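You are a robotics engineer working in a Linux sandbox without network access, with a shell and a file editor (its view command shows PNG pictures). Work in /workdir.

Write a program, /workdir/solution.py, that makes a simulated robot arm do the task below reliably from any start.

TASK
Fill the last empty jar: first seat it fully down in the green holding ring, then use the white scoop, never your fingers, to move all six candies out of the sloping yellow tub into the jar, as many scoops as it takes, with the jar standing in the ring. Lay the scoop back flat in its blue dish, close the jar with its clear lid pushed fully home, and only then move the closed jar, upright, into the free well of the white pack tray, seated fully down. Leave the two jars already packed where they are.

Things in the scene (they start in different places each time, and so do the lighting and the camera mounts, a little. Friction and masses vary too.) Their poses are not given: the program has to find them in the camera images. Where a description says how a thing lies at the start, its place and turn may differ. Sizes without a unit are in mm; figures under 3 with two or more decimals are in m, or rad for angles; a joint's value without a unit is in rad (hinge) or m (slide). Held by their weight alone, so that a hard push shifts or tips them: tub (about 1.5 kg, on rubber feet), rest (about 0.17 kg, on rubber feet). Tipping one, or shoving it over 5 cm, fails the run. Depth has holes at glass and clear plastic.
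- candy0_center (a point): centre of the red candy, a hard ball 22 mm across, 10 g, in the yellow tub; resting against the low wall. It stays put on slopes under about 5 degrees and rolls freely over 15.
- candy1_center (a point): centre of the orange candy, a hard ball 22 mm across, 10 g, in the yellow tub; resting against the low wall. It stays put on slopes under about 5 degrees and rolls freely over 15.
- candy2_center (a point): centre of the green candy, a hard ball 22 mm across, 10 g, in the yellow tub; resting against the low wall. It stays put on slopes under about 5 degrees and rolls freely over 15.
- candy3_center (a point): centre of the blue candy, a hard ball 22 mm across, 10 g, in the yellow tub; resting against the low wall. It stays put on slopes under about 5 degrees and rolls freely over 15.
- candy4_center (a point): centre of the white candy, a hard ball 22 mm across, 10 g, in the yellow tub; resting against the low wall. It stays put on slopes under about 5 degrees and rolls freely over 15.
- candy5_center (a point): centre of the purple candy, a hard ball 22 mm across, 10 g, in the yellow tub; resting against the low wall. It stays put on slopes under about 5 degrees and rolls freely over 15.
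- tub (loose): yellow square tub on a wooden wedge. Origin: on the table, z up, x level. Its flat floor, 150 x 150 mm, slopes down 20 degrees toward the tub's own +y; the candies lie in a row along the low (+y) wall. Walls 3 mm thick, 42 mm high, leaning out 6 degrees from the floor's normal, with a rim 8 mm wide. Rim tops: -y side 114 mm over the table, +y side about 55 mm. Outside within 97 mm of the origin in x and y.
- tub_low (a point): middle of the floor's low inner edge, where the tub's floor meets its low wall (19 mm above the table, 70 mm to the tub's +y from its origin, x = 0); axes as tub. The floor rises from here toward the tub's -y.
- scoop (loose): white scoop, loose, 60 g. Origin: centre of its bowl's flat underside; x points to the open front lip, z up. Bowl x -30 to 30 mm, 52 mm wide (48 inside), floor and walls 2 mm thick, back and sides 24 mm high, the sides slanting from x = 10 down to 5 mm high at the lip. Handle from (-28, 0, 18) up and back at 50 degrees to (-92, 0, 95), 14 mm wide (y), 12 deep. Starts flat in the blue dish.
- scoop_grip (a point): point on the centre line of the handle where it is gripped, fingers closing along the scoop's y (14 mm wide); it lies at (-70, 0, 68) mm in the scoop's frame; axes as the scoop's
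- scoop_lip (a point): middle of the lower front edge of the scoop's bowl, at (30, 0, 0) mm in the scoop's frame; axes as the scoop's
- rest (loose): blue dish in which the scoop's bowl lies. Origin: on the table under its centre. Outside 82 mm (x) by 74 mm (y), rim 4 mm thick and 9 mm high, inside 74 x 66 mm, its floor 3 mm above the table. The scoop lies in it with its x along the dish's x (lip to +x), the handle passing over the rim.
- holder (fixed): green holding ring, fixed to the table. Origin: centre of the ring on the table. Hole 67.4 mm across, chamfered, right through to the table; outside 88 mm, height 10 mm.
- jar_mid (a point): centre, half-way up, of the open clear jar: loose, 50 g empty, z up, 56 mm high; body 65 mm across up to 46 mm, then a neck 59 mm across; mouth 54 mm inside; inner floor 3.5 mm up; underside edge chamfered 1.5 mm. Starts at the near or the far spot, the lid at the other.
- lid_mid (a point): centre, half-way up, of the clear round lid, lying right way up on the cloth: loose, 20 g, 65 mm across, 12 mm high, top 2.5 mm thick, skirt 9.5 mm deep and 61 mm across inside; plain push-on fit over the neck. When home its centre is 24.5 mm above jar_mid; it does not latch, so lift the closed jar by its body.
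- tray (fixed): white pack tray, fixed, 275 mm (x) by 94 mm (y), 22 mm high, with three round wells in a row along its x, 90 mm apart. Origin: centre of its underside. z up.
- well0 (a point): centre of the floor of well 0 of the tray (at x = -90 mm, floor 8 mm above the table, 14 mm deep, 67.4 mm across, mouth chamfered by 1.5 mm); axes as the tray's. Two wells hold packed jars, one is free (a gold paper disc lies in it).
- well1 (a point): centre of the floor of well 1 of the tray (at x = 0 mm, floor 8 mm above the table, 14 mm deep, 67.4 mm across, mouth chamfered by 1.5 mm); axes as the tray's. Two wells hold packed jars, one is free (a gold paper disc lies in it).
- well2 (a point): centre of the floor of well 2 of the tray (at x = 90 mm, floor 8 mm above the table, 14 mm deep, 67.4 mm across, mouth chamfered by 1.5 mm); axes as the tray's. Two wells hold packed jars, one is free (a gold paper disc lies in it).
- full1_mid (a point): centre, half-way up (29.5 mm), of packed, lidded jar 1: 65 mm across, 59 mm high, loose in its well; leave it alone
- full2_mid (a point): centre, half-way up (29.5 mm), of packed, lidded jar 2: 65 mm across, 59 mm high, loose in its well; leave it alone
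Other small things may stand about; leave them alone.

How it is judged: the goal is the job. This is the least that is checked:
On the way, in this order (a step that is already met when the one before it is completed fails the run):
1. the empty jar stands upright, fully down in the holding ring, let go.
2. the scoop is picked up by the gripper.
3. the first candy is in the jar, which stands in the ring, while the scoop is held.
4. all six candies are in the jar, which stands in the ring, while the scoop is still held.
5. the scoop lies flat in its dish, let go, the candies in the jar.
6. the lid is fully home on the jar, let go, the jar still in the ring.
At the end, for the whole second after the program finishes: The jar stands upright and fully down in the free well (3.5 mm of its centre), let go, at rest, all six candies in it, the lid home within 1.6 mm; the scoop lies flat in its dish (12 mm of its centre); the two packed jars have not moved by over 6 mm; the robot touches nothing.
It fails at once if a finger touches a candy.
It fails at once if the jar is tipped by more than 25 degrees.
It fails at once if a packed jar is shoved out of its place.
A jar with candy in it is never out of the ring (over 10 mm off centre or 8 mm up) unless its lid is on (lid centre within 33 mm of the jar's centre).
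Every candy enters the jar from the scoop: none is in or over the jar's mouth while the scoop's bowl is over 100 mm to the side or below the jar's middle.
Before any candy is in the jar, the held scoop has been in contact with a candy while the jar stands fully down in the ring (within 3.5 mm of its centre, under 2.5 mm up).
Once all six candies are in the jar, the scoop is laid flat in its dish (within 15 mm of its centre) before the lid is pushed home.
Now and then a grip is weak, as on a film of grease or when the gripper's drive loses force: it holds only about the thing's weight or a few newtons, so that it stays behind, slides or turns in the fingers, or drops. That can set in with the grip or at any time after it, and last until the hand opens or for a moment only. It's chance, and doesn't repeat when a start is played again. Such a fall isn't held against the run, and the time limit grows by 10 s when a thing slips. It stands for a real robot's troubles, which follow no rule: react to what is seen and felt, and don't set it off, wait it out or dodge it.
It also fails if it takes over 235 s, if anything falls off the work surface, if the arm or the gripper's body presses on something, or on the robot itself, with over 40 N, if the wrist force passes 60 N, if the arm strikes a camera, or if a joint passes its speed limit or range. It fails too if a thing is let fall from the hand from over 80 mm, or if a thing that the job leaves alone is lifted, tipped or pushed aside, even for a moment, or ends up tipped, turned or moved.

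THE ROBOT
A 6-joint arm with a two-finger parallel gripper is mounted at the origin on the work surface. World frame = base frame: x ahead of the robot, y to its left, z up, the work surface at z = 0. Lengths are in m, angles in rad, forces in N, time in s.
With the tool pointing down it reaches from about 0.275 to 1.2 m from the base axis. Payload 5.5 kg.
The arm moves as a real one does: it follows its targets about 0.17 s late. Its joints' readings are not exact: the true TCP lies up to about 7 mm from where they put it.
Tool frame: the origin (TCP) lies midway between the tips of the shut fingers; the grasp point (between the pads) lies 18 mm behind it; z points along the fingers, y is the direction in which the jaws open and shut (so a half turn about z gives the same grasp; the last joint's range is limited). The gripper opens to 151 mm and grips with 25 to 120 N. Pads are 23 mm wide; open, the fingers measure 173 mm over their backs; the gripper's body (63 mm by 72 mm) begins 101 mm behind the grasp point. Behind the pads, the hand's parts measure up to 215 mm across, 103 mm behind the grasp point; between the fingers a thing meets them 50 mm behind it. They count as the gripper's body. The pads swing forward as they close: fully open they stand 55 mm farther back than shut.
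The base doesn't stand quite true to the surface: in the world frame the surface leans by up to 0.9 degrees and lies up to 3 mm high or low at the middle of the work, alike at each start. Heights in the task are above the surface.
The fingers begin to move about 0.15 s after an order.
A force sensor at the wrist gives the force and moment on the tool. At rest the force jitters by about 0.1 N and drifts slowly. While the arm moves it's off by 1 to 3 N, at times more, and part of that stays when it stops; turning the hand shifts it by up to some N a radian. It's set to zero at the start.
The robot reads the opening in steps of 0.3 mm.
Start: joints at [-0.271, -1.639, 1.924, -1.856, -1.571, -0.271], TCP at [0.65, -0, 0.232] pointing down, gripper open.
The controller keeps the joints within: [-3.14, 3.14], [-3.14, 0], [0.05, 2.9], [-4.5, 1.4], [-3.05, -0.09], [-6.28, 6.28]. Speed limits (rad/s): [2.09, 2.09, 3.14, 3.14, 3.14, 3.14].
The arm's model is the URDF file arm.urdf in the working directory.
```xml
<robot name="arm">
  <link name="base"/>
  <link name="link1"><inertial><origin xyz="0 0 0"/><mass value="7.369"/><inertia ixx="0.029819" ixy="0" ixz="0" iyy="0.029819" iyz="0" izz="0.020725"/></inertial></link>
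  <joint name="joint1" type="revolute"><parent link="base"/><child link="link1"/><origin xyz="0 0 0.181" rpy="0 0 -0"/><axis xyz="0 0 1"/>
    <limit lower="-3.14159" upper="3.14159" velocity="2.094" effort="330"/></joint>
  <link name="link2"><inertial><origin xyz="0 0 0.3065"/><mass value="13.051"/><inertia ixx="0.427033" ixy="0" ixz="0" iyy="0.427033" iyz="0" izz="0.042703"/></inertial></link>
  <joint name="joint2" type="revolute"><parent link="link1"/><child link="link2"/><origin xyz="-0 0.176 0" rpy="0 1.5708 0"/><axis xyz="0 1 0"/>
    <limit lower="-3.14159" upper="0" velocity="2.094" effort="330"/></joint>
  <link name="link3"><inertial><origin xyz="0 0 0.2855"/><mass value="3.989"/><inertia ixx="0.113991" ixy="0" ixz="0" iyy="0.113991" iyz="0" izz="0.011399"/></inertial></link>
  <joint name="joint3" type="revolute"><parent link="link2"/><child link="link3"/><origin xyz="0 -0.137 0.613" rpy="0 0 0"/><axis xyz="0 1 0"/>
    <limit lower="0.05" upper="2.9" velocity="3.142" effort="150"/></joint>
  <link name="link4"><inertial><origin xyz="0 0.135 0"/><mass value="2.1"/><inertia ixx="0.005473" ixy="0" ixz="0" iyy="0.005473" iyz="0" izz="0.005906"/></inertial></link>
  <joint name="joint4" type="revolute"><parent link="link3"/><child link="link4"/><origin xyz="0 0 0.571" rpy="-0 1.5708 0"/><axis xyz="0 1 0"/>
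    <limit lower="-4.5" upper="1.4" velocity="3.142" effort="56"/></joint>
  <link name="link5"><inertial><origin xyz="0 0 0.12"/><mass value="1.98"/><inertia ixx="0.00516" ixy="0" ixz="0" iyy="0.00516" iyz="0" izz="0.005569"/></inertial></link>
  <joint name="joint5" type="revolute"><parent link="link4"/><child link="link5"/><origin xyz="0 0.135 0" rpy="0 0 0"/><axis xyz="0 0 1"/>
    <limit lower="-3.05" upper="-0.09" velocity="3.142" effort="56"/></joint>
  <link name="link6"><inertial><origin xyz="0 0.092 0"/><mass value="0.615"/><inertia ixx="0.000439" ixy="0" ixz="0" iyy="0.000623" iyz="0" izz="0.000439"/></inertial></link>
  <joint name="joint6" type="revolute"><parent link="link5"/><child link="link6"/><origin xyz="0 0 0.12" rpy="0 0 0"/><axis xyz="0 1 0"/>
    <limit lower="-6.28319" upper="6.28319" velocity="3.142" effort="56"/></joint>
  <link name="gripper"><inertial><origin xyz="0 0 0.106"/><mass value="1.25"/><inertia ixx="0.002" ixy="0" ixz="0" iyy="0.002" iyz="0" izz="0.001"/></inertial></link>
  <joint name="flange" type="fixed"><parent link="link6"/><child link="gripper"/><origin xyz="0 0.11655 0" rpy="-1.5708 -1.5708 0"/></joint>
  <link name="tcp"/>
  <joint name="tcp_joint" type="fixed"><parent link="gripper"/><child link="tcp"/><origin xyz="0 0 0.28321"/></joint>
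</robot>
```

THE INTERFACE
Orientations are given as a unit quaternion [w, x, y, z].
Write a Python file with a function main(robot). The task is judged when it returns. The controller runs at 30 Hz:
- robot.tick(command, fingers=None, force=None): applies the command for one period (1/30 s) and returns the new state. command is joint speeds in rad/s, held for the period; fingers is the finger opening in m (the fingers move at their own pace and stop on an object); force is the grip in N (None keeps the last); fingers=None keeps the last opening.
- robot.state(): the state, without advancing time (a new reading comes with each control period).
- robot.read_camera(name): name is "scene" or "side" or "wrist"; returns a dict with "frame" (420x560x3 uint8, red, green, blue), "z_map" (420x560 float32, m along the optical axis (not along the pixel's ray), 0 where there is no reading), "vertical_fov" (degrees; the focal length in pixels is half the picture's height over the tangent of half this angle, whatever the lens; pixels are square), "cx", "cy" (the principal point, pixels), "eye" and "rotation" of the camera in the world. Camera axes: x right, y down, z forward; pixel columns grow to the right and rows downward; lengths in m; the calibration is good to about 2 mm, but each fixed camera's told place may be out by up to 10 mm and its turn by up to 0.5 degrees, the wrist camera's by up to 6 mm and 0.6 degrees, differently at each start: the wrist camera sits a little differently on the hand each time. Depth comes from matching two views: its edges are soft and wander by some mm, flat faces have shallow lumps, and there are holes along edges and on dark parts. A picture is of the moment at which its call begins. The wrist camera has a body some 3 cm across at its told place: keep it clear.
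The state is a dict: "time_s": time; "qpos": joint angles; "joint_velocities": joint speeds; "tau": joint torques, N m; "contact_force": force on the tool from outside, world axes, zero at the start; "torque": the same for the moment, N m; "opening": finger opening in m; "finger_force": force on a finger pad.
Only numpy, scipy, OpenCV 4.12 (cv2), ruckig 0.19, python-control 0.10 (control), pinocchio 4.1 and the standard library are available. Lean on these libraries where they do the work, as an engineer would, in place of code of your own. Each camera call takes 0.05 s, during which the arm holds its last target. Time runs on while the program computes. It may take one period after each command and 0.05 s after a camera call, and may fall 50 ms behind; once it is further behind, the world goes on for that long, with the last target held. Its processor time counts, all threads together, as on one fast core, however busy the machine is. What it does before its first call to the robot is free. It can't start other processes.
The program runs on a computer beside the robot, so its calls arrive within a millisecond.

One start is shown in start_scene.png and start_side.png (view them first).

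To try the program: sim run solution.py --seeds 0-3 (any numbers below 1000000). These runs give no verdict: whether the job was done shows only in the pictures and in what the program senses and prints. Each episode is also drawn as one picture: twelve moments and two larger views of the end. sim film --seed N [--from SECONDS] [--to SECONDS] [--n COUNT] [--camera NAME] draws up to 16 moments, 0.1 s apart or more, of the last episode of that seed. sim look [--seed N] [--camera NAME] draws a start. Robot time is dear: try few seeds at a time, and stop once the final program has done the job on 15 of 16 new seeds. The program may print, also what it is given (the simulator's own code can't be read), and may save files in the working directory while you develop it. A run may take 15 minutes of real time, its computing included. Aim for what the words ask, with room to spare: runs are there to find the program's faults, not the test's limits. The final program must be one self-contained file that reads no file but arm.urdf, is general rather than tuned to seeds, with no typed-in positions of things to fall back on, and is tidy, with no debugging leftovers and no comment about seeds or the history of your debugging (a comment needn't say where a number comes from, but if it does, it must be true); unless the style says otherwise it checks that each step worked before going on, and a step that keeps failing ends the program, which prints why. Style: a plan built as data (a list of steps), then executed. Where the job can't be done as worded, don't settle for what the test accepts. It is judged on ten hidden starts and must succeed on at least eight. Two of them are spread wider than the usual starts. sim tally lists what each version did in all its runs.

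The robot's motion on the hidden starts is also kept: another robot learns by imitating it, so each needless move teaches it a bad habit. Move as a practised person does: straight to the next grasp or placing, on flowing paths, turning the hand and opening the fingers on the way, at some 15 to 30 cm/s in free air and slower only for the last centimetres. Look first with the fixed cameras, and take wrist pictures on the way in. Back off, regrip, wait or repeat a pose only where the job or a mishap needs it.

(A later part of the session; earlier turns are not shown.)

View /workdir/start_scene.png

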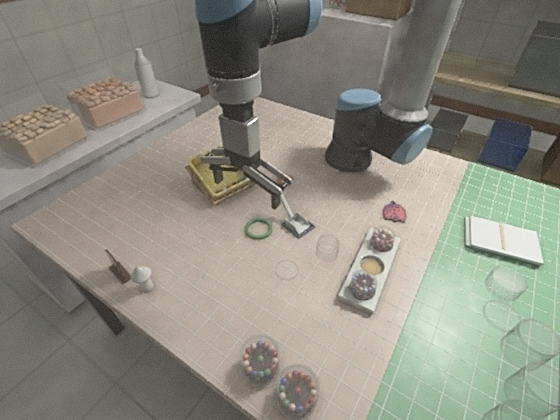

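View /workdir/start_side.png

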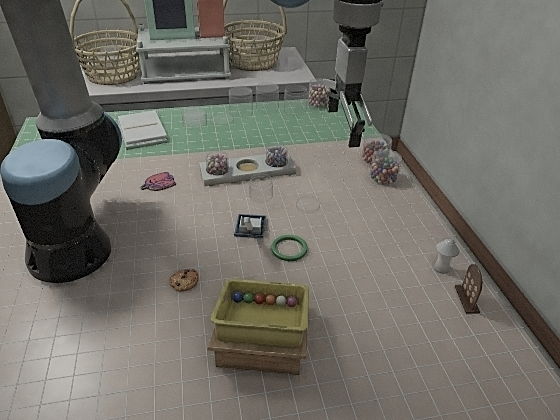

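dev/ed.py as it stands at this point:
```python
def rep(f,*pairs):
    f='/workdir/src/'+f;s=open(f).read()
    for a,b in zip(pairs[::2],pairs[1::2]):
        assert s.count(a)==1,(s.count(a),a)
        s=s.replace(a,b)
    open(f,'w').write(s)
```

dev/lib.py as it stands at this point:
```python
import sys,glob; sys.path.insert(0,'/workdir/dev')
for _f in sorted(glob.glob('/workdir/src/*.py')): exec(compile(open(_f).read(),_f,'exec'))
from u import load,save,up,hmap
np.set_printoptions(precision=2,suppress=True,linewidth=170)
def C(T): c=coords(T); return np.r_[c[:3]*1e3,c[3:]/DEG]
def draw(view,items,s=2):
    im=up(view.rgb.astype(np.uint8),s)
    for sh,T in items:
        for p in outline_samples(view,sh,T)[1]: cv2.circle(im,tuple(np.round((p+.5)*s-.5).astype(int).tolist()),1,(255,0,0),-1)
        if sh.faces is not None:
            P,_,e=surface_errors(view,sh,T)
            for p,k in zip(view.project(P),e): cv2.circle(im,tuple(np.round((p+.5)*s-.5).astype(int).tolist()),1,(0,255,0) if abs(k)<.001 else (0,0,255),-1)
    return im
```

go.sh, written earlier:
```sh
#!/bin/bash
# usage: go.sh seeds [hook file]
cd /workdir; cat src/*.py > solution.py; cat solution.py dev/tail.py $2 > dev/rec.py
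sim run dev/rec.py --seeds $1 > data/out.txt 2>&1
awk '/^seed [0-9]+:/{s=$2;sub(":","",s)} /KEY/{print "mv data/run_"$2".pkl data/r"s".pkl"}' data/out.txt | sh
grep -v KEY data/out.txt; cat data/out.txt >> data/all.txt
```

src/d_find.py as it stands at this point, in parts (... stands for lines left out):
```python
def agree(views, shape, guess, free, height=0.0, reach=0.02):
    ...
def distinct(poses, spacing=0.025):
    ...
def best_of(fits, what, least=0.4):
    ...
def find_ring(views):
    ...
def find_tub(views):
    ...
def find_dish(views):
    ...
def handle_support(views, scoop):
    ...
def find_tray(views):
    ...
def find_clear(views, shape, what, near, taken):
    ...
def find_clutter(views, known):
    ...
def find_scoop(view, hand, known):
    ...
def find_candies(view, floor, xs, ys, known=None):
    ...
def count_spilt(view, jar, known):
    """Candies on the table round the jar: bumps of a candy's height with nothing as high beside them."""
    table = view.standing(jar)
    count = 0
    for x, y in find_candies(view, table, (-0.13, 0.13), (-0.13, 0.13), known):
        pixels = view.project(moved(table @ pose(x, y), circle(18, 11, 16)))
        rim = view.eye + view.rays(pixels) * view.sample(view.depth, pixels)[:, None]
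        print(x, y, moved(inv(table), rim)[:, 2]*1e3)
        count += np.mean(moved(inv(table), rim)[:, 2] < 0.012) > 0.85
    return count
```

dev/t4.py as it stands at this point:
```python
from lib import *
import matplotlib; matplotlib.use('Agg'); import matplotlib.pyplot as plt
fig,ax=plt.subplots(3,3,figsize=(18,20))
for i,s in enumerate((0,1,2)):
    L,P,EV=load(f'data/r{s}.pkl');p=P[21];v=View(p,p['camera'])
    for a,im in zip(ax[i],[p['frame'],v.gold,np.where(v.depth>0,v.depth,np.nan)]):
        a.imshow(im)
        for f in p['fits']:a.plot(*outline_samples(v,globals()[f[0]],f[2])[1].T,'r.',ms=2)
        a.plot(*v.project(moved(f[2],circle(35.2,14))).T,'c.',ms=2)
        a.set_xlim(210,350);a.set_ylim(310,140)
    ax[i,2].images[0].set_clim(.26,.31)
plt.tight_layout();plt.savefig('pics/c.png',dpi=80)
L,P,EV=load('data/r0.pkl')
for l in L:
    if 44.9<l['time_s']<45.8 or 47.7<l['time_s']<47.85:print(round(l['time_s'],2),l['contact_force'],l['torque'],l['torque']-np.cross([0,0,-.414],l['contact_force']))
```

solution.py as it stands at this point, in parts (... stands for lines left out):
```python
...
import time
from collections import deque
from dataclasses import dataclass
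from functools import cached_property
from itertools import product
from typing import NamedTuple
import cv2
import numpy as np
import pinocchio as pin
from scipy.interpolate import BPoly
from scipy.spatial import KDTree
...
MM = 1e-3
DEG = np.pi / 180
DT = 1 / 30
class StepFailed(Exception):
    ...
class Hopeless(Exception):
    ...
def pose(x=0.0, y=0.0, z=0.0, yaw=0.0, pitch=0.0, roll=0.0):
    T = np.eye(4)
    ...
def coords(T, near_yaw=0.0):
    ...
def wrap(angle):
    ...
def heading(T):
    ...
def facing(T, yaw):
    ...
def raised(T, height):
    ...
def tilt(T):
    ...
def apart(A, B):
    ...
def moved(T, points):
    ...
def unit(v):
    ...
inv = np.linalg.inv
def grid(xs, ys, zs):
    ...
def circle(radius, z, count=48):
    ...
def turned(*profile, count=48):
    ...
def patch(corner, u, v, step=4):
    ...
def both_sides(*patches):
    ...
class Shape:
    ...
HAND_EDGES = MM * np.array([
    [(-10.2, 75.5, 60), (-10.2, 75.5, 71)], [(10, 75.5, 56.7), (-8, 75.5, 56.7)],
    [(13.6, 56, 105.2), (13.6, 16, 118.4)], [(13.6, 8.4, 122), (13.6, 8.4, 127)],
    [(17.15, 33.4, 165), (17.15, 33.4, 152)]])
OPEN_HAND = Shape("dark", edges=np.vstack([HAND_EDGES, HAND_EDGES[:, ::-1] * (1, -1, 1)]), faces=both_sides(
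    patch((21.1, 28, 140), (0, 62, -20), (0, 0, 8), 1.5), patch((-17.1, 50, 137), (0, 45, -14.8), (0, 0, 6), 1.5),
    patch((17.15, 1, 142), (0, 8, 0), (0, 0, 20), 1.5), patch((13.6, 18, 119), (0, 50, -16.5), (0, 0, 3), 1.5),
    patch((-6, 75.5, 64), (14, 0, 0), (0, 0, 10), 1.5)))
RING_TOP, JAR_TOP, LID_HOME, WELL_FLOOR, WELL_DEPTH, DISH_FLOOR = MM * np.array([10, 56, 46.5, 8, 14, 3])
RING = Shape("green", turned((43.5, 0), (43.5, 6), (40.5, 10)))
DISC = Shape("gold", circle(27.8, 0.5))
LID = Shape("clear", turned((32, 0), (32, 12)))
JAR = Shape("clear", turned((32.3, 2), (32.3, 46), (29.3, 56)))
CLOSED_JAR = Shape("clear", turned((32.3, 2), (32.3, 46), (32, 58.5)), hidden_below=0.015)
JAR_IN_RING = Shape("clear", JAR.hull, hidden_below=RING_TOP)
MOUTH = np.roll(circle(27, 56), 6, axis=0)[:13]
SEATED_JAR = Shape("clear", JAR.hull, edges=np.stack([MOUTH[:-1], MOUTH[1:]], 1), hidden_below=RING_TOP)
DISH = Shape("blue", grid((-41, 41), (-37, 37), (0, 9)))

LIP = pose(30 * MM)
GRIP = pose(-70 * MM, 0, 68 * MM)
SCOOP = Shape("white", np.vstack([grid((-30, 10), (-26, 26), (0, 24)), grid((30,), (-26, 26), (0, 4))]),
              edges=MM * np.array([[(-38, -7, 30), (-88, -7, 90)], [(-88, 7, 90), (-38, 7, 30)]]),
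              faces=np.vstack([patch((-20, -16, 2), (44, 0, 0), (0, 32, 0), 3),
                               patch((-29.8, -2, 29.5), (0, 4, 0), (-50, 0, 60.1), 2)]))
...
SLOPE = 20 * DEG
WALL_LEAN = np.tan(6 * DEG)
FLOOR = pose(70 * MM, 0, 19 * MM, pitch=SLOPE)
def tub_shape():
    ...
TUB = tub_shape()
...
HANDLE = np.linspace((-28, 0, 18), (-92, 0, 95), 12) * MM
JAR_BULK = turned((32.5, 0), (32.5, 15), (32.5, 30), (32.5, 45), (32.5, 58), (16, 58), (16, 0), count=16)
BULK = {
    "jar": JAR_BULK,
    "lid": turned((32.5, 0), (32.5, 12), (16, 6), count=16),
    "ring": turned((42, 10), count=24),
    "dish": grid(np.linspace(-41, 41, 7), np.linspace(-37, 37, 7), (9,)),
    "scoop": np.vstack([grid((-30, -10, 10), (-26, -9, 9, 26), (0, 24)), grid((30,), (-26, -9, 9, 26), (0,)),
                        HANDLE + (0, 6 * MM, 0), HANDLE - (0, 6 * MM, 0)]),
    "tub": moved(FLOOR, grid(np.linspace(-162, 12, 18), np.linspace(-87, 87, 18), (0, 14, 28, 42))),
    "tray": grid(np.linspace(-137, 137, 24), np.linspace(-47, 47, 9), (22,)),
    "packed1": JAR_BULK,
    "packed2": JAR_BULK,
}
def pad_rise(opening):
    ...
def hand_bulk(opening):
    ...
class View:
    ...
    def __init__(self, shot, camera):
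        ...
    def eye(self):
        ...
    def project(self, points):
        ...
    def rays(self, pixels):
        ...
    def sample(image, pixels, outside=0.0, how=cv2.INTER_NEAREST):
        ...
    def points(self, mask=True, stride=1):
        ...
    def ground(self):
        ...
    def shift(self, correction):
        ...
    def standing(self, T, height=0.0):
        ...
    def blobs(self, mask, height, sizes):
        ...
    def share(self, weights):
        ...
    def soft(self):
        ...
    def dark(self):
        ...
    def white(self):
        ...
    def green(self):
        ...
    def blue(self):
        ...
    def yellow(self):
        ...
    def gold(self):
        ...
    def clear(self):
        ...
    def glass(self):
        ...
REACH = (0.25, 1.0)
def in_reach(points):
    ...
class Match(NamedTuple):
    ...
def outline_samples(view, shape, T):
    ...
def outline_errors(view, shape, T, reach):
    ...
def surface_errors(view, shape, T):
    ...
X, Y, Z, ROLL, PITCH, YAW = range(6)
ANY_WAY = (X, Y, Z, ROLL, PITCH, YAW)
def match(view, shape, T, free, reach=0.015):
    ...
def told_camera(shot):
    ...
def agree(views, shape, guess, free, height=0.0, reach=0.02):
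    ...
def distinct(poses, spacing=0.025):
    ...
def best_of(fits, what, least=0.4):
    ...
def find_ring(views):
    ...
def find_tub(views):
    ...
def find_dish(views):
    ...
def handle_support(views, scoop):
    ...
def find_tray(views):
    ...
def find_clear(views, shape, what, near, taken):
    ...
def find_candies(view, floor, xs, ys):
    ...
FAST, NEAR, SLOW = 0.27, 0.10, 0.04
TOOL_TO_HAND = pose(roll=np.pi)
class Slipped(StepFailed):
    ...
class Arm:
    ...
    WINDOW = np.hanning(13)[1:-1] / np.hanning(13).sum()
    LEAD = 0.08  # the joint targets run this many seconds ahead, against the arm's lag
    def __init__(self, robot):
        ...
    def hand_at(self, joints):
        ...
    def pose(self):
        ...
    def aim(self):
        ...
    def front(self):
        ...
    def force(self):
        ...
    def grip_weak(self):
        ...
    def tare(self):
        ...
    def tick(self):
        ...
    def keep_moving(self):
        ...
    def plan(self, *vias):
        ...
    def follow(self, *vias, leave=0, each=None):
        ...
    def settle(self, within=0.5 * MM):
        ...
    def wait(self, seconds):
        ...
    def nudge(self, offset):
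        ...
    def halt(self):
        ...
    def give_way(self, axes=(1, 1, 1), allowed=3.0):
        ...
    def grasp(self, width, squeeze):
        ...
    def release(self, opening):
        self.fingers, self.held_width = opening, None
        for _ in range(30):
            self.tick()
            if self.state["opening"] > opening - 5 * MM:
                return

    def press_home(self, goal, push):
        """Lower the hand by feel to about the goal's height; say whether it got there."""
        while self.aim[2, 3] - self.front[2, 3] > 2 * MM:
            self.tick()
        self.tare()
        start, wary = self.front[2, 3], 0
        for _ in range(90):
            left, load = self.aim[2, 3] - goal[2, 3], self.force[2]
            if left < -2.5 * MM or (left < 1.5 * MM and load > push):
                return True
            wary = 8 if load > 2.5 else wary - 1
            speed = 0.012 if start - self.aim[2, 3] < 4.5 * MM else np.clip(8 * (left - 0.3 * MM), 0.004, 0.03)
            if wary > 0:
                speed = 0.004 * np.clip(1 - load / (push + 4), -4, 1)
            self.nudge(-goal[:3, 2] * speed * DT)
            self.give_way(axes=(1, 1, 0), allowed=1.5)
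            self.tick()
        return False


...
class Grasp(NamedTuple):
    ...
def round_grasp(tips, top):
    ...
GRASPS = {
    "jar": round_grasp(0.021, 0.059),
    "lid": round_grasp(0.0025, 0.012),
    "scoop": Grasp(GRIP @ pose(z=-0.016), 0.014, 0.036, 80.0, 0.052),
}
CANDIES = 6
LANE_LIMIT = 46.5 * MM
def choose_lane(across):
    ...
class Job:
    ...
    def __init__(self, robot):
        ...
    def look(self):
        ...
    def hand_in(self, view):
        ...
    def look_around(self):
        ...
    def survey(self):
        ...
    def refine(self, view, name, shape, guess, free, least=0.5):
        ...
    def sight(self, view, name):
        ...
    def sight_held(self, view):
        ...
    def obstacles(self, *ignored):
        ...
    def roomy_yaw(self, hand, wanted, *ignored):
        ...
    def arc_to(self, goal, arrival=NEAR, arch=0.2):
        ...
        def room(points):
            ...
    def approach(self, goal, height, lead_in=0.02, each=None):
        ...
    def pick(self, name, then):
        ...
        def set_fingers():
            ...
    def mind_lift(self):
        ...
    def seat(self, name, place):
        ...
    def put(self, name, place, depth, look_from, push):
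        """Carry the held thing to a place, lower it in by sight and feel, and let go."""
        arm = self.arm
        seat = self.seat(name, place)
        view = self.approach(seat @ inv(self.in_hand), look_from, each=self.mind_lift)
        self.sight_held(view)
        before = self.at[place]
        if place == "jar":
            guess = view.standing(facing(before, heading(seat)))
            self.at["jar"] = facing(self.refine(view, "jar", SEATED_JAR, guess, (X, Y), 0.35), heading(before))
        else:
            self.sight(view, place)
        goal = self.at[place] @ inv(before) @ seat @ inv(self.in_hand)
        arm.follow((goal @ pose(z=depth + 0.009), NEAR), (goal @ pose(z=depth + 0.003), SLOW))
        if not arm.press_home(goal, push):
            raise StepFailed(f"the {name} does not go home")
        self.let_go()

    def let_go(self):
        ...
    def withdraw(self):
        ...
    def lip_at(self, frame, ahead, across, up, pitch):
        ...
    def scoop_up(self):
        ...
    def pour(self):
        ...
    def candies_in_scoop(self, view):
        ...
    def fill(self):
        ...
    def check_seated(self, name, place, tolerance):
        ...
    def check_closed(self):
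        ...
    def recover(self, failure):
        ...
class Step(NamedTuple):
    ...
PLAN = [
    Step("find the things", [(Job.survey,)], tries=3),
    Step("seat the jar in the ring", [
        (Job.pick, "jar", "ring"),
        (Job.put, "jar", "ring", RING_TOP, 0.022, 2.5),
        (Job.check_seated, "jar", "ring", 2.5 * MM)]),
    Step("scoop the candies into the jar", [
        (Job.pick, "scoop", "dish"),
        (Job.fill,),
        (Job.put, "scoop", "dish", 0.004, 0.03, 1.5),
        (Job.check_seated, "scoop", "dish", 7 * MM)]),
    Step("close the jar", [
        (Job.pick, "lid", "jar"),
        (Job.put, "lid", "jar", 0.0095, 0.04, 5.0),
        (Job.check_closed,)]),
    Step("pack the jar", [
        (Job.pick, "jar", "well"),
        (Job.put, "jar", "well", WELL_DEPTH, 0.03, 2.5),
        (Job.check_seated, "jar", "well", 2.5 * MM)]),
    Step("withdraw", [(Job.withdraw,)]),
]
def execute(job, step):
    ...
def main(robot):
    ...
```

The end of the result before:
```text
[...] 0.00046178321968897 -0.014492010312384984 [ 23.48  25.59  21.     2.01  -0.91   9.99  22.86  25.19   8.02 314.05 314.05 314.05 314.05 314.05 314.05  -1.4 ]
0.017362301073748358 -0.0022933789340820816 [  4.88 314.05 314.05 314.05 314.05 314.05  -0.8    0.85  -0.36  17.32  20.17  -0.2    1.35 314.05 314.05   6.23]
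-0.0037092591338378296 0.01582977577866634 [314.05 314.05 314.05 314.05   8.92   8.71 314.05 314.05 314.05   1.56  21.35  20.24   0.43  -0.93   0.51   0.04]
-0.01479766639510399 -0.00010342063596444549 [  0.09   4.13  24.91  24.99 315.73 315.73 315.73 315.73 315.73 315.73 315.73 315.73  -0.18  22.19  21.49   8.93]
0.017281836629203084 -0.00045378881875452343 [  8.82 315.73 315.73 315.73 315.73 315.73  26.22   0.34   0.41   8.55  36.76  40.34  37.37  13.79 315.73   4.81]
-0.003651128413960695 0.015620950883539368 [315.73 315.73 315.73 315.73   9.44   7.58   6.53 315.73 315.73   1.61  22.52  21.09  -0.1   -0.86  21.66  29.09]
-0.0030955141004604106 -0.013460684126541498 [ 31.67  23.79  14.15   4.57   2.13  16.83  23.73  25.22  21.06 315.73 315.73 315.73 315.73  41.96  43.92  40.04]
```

```bash
cd /workdir/dev; python3 - <<'E'
from ed import rep
rep('d_find.py','''        print(x, y, moved(inv(table), rim)[:, 2]*1e3)
        count += np''','''        count += np.hypot(x, y) > 0.045 and np''')
E
cd ..; cat > dev/sum.py <<'E'
from lib import *
ims=[]
for s in sys.argv[1:]:
    L,P,EV=load(f'data/r{s}.pkl');t=np.array([l['time_s'] for l in L]);g=lambda k:np.array([l[k] for l in L])
    ff=g('finger_force');cmd=np.array([l['fingers'] if l['fingers'] is not None else .15 for l in L]);hold=np.isin(cmd.round(5),(0,.045))
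    w=hold&(ff<15);d=np.diff(np.r_[0,w,0]);gr=[e[0]+.4 for e in EV if e[1]=='grasp']
    print('== seed',s,'T %.1f'%t[-1],'Fmax %.0f at %.1f'%(np.linalg.norm(g('contact_force'),axis=1).max(),t[np.linalg.norm(g('contact_force'),axis=1).argmax()]),'weak',[('t%.1f'%t[a],'after %.1f'%(t[a]-max([x for x in gr if x<t[a]+.3])),'for %.1f'%(t[b-1]-t[a]),'%.1fN'%np.median(ff[a:b])) for a,b in zip(np.nonzero(d>0)[0],np.nonzero(d<0)[0])],'gaps',[(round(float(a),1),round(float(b),2)) for a,b in zip(t,np.diff(t)) if b>.09])
    st=[e[0] for e in EV if e[1]=='press_home']
    print('  press',[(round(e[0]-max(x for x in st if x<=e[0]),1),e[2] and '' ,e[3]) if not e[2] else (round(e[0]-max(x for x in st if x<=e[0]),1),e[3]) for e in EV if e[1]=='  pressed'])
    print('  pitch',[e[2][4] for e in EV if e[1]=='  in_hand'],'x',[e[2][0] for e in EV if e[1]=='  in_hand' and e[2][0]<20])
    sc={}
    for p in P[3:]:
        for f in p.get('fits',[]):sc.setdefault(f[0],[]).append(round((f[3]+f[4])/2*100))
    print('  ',' '.join(f'{k}:{v[:12]}' for k,v in sc.items()).replace(', ',','))
    pl=[p for p in P if any(f[0]=='SEATED_JAR' for f in p.get('fits',[]))];pd=[p for p in P[3:] if any(f[0]=='SCOOP' for f in p.get('fits',[]))];pw=[p for p in P[3:] if any(f[0]=='DISC' for f in p.get('fits',[]))]
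    row=[(q[-1] if q else P[-1])['frame'][y:y+170,190:360] for q,y in((pd,50),(pl,130),(pw,140),(P,140))];im=up(np.vstack(row),2);cv2.putText(im,s,(4,25),0,.9,(255,255,0),2);ims.append(im)
save('c',np.hstack(ims))
E
time dev/go.sh 0,3,4,5; python3 dev/sum.py 0 3 4 5 2>&1
```

View /workdir/pics/c.png

```text
seed 0: ran (49.07 s, 0.65 s of it while the program computed)
  peaks (forces smoothed over 0.04 s; joint_speed as a share of its limit): {'wrist_N': 7.62, 'joint_speed': 0.48}
  printed:
    The jar is filled, closed and packed.
seed 3: ran (50.21 s, 0.78 s of it while the program computed)
  peaks (forces smoothed over 0.04 s; joint_speed as a share of its limit): {'wrist_N': 39.6, 'joint_speed': 0.6}
  printed:
    seat the jar in the ring: the hand bumped into something
    seat the jar in the ring: the hand bumped into something
    seat the jar in the ring: the hand bumped into something
    The jar is filled, closed and packed.
seed 4: ran (47.58 s, 0.52 s of it while the program computed)
  peaks (forces smoothed over 0.04 s; joint_speed as a share of its limit): {'wrist_N': 9.49, 'joint_speed': 0.45}
  printed:
    seat the jar in the ring: the grip on the jar is weak
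    The jar is filled, closed and packed.
seed 5: ran (46.03 s, 0.74 s of it while the program computed)
  peaks (forces smoothed over 0.04 s; joint_speed as a share of its limit): {'wrist_N': 9.11, 'joint_speed': 0.34}
  printed:
    The jar is filled, closed and packed.
seed 0 drawn, picture: /workdir/pics/film_17_0.png
seed 3 drawn, picture: /workdir/pics/film_17_3.png
seed 4 drawn, picture: /workdir/pics/film_17_4.png
seed 5 drawn, picture: /workdir/pics/film_17_5.png
4 run
== seed 0 T 47.8 Fmax 17 at 3.2 weak [('t40.8', 'after 2.3', 'for 1.0', '3.0N')] gaps []
  press [(1.2, [0.0, 0.0, 0.4]), (0.9, [-0.1, 0.0, -0.1]), (1.9, [0.0, -0.0, -2.2]), (1.4, [-0.1, 0.0, 0.3])]
  pitch [-0.0, 0.3, 0.4, 1.0, 1.0, 1.8, 1.8, 2.0, 0.0, 0.0] x [0.2, 0.4, 0.2]
   JAR:[100,100] JAR_BODY:[99,97] RING:[92] SCOOP:[93,87,77,86,78,88,79,86,90] TUB:[84,85,84] JAR_IN_RING:[100,100,100] DISH:[63] LID:[100,82] SEATED_JAR:[48] CLOSED_JAR:[100,100] DISC:[42]
== seed 3 T 48.8 Fmax 42 at 6.8 weak [] gaps []
  press [(1.0, [0.0, 0.1, 1.3]), (0.8, [-0.1, 0.1, -0.0]), (1.2, [0.1, 0.0, 0.5]), (1.5, [-0.0, -0.1, -0.0])]
  pitch [0.0, 0.0, 0.0, 0.0, 0.0, -0.1, 1.1, 0.9, 1.4, 1.3, 1.6, 0.0, -0.0] x [0.6, 0.9, 1.2, 1.6, 0.2, 0.7]
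   JAR:[100,87] JAR_BODY:[100,99,100,83,100] RING:[85,88,89,86] SCOOP:[93,90,80,87,79,87,78,88,90] TUB:[84,85,80] JAR_IN_RING:[100,100,100] DISH:[69] LID:[100,85] SEATED_JAR:[55] CLOSED_JAR:[100,100] DISC:[35,35,35,35,36,36,36]
== seed 4 T 46.3 Fmax 16 at 37.0 weak [('t3.3', 'after 0.2', 'for 2.1', '8.7N')] gaps []
  press [(2.0, [0.0, -0.0, -2.2]), (1.3, [0.0, -0.0, 0.3]), (0.8, [-0.0, 0.1, -0.0]), (1.2, [0.2, -0.2, 0.6]), (1.3, [-0.1, 0.0, 0.5])]
  pitch [0.0, 0.8, 0.3, 1.5, 1.1, 2.2, 1.9, 2.3, 0.0, -0.0] x [0.1, 0.3, -0.3]
   JAR:[100,100,100] JAR_BODY:[100,100] RING:[91] SCOOP:[88,81,74,81,69,81,72,80,82] TUB:[84,83,81] JAR_IN_RING:[100,88,100] DISH:[59] LID:[100,87] SEATED_JAR:[58] CLOSED_JAR:[100,86] DISC:[41]
== seed 5 T 44.7 Fmax 17 at 3.3 weak [] gaps []
  press [(1.2, [0.0, -0.0, 0.5]), (1.0, [-0.1, 0.0, -0.5]), (1.2, [0.1, -0.1, 0.5]), (1.4, [-0.1, 0.0, 0.3])]
  pitch [0.0, 0.5, 0.5, 1.7, 1.6, 2.3, 2.3, 2.7, -0.0, 0.0] x [-0.2, 0.3, -0.2]
   JAR:[100,99] JAR_BODY:[97,99] RING:[92] SCOOP:[91,87,75,87,77,90,74,87,85] TUB:[86,85,85] JAR_IN_RING:[100,100,100] DISH:[68] LID:[100,84] SEATED_JAR:[53] CLOSED_JAR:[100,100] DISC:[44]

real	4m19.177s
user	0m0.074s
sys	0m0.055s
```

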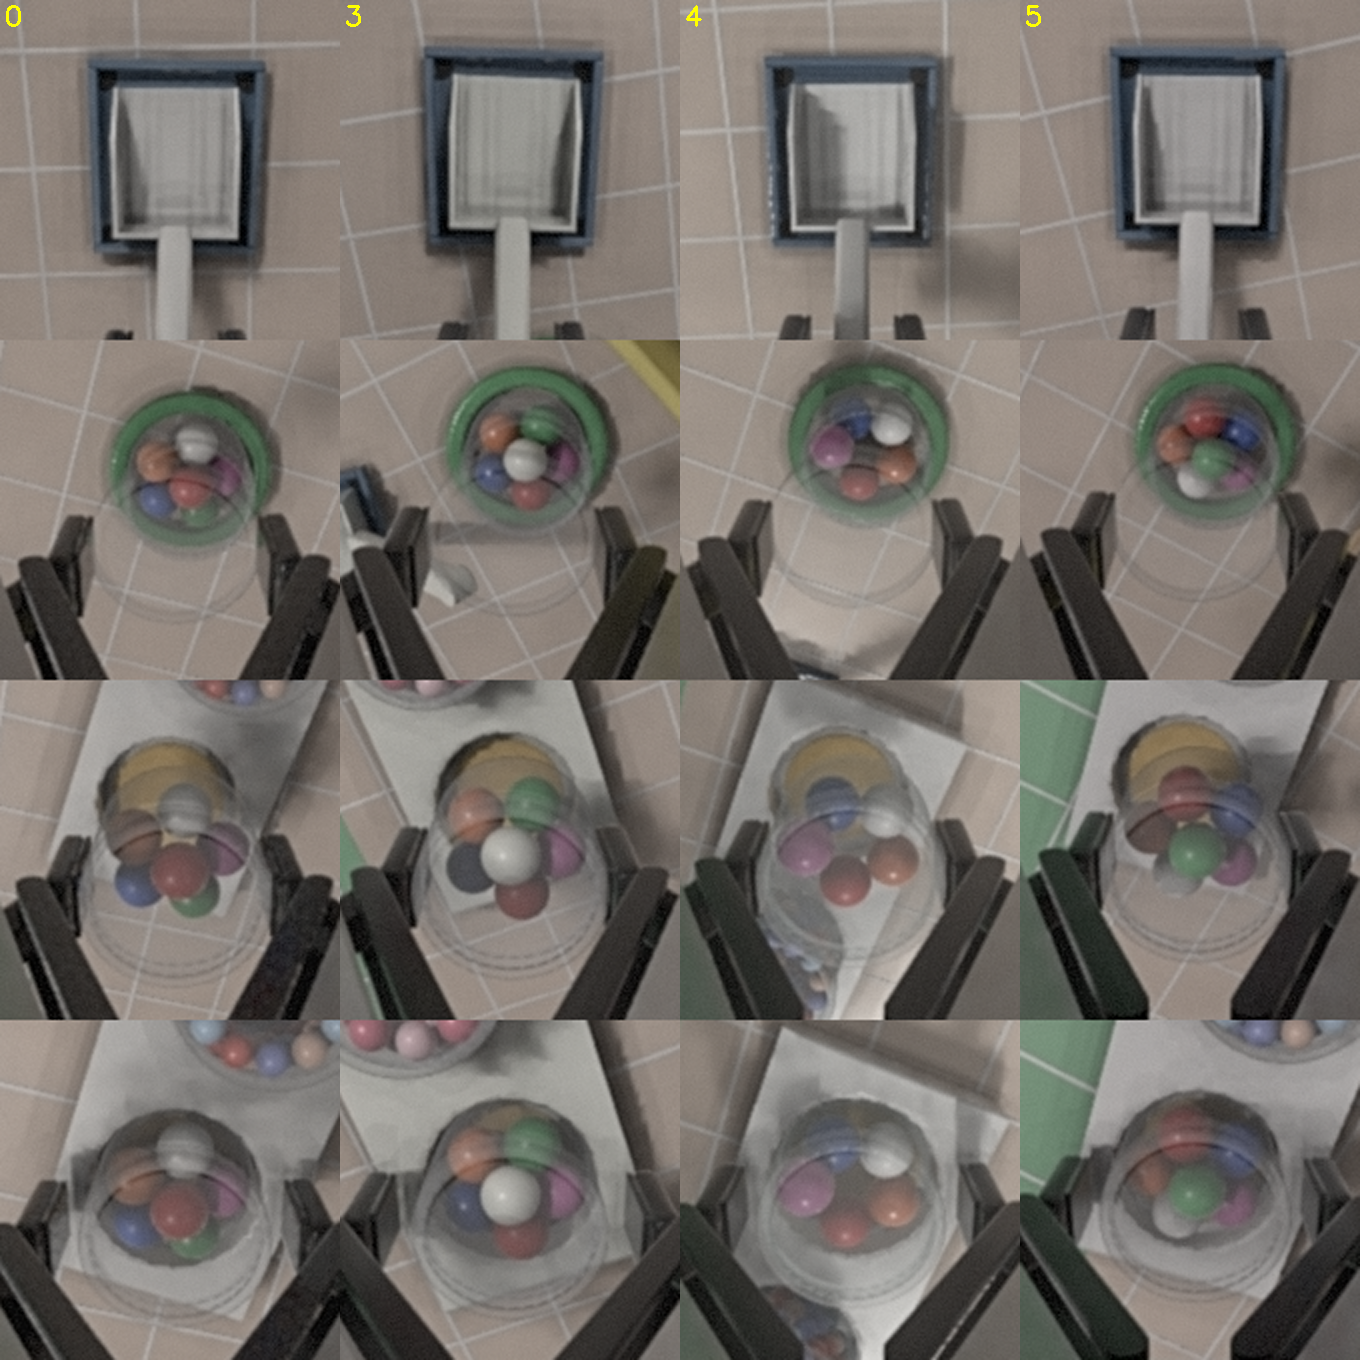

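```bash
cd /workdir; python3 dev/rep.py 4 12 50 >/dev/null; cp pics/b.png pics/c.png; python3 dev/rep.py 3 3 14
```

View /workdir/pics/b.png

View /workdir/pics/a.png

View /workdir/pics/c.png

```text
3.5 grasp []
3.87 put ['jar', 'ring']
6.37     pic4 JAR_BODY [ 574.8 -109.6   50.5   64.6   -0.9   -0.1] d[0.3 0.5 0. ] 1.00 1.00
6.37     pic4 RING [ 576.4 -111.5    1.1   64.7   -0.6   -0.3] d[ 1.5 -0.6  0. ] 0.85 0.85
6.45   in_hand [0.6, -0.0, -14.2, 0.0, 0.0, 0.0]
6.65 press_home []
6.85 recover ['jar']
6.85 pick ['jar', 'ring']
6.85 put ['jar', 'ring']
7.38     pic5 JAR_BODY [ 577.6 -112.1   42.1   69.    -1.2   -0.4] d[0.1 0.3 0. ] 0.99 0.99
7.38     pic5 RING [ 576.5 -111.5    1.1   72.    -0.6   -0.4] d[ 0.1 -0.   0. ] 0.88 0.88
7.47   in_hand [0.9, -0.0, -14.2, 0.0, 0.0, 0.0]
7.67 press_home []
7.87 recover ['jar']
7.87 pick ['jar', 'ring']
7.87 put ['jar', 'ring']
8.33     pic6 JAR_BODY [ 577.5 -112.3   38.8   73.8   -1.1   -0.5] d[0.1 0.3 0. ] 1.00 1.00
8.33     pic6 RING [ 576.7 -111.4    1.    75.7   -0.5   -0.5] d[0.2 0.1 0. ] 0.89 0.89
8.42   in_hand [1.2, -0.0, -14.2, 0.0, 0.0, 0.0]
8.65 press_home []
8.88 recover ['jar']
8.88 pick ['jar', 'ring']
8.88 put ['jar', 'ring']
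10.22     pic7 JAR_BODY [ 576.6 -110.7   50.6   77.6   -1.2   -0.4] d[0.1 0.4 0. ] 0.83 0.83
10.22     pic7 RING [ 576.8 -111.8    1.    77.6   -0.5   -0.5] d[ 0.1 -0.4 -0. ] 0.86 0.86
10.3   in_hand [1.6, -0.0, -14.2, 0.0, 0.0, 0.0]
10.5 press_home []
11.53   pressed True [0.0, 0.1, 1.3] [-0.5, 1.0, 3.7]
11.53 let_go []
11.8     pic8 JAR [ 576.5 -111.2    1.1   77.6   -0.5   -0.5] d[-0.2  0.5  0. ] 0.87 0.87
11.88 pick ['scoop', 'dish']
12.95     pic9 SCOOP [582.1  24.8   5.2  80.9  -0.5  -0.6] d[6.9 1.8 0.1] 0.97 0.89
13.97 grasp []
gaps []
```

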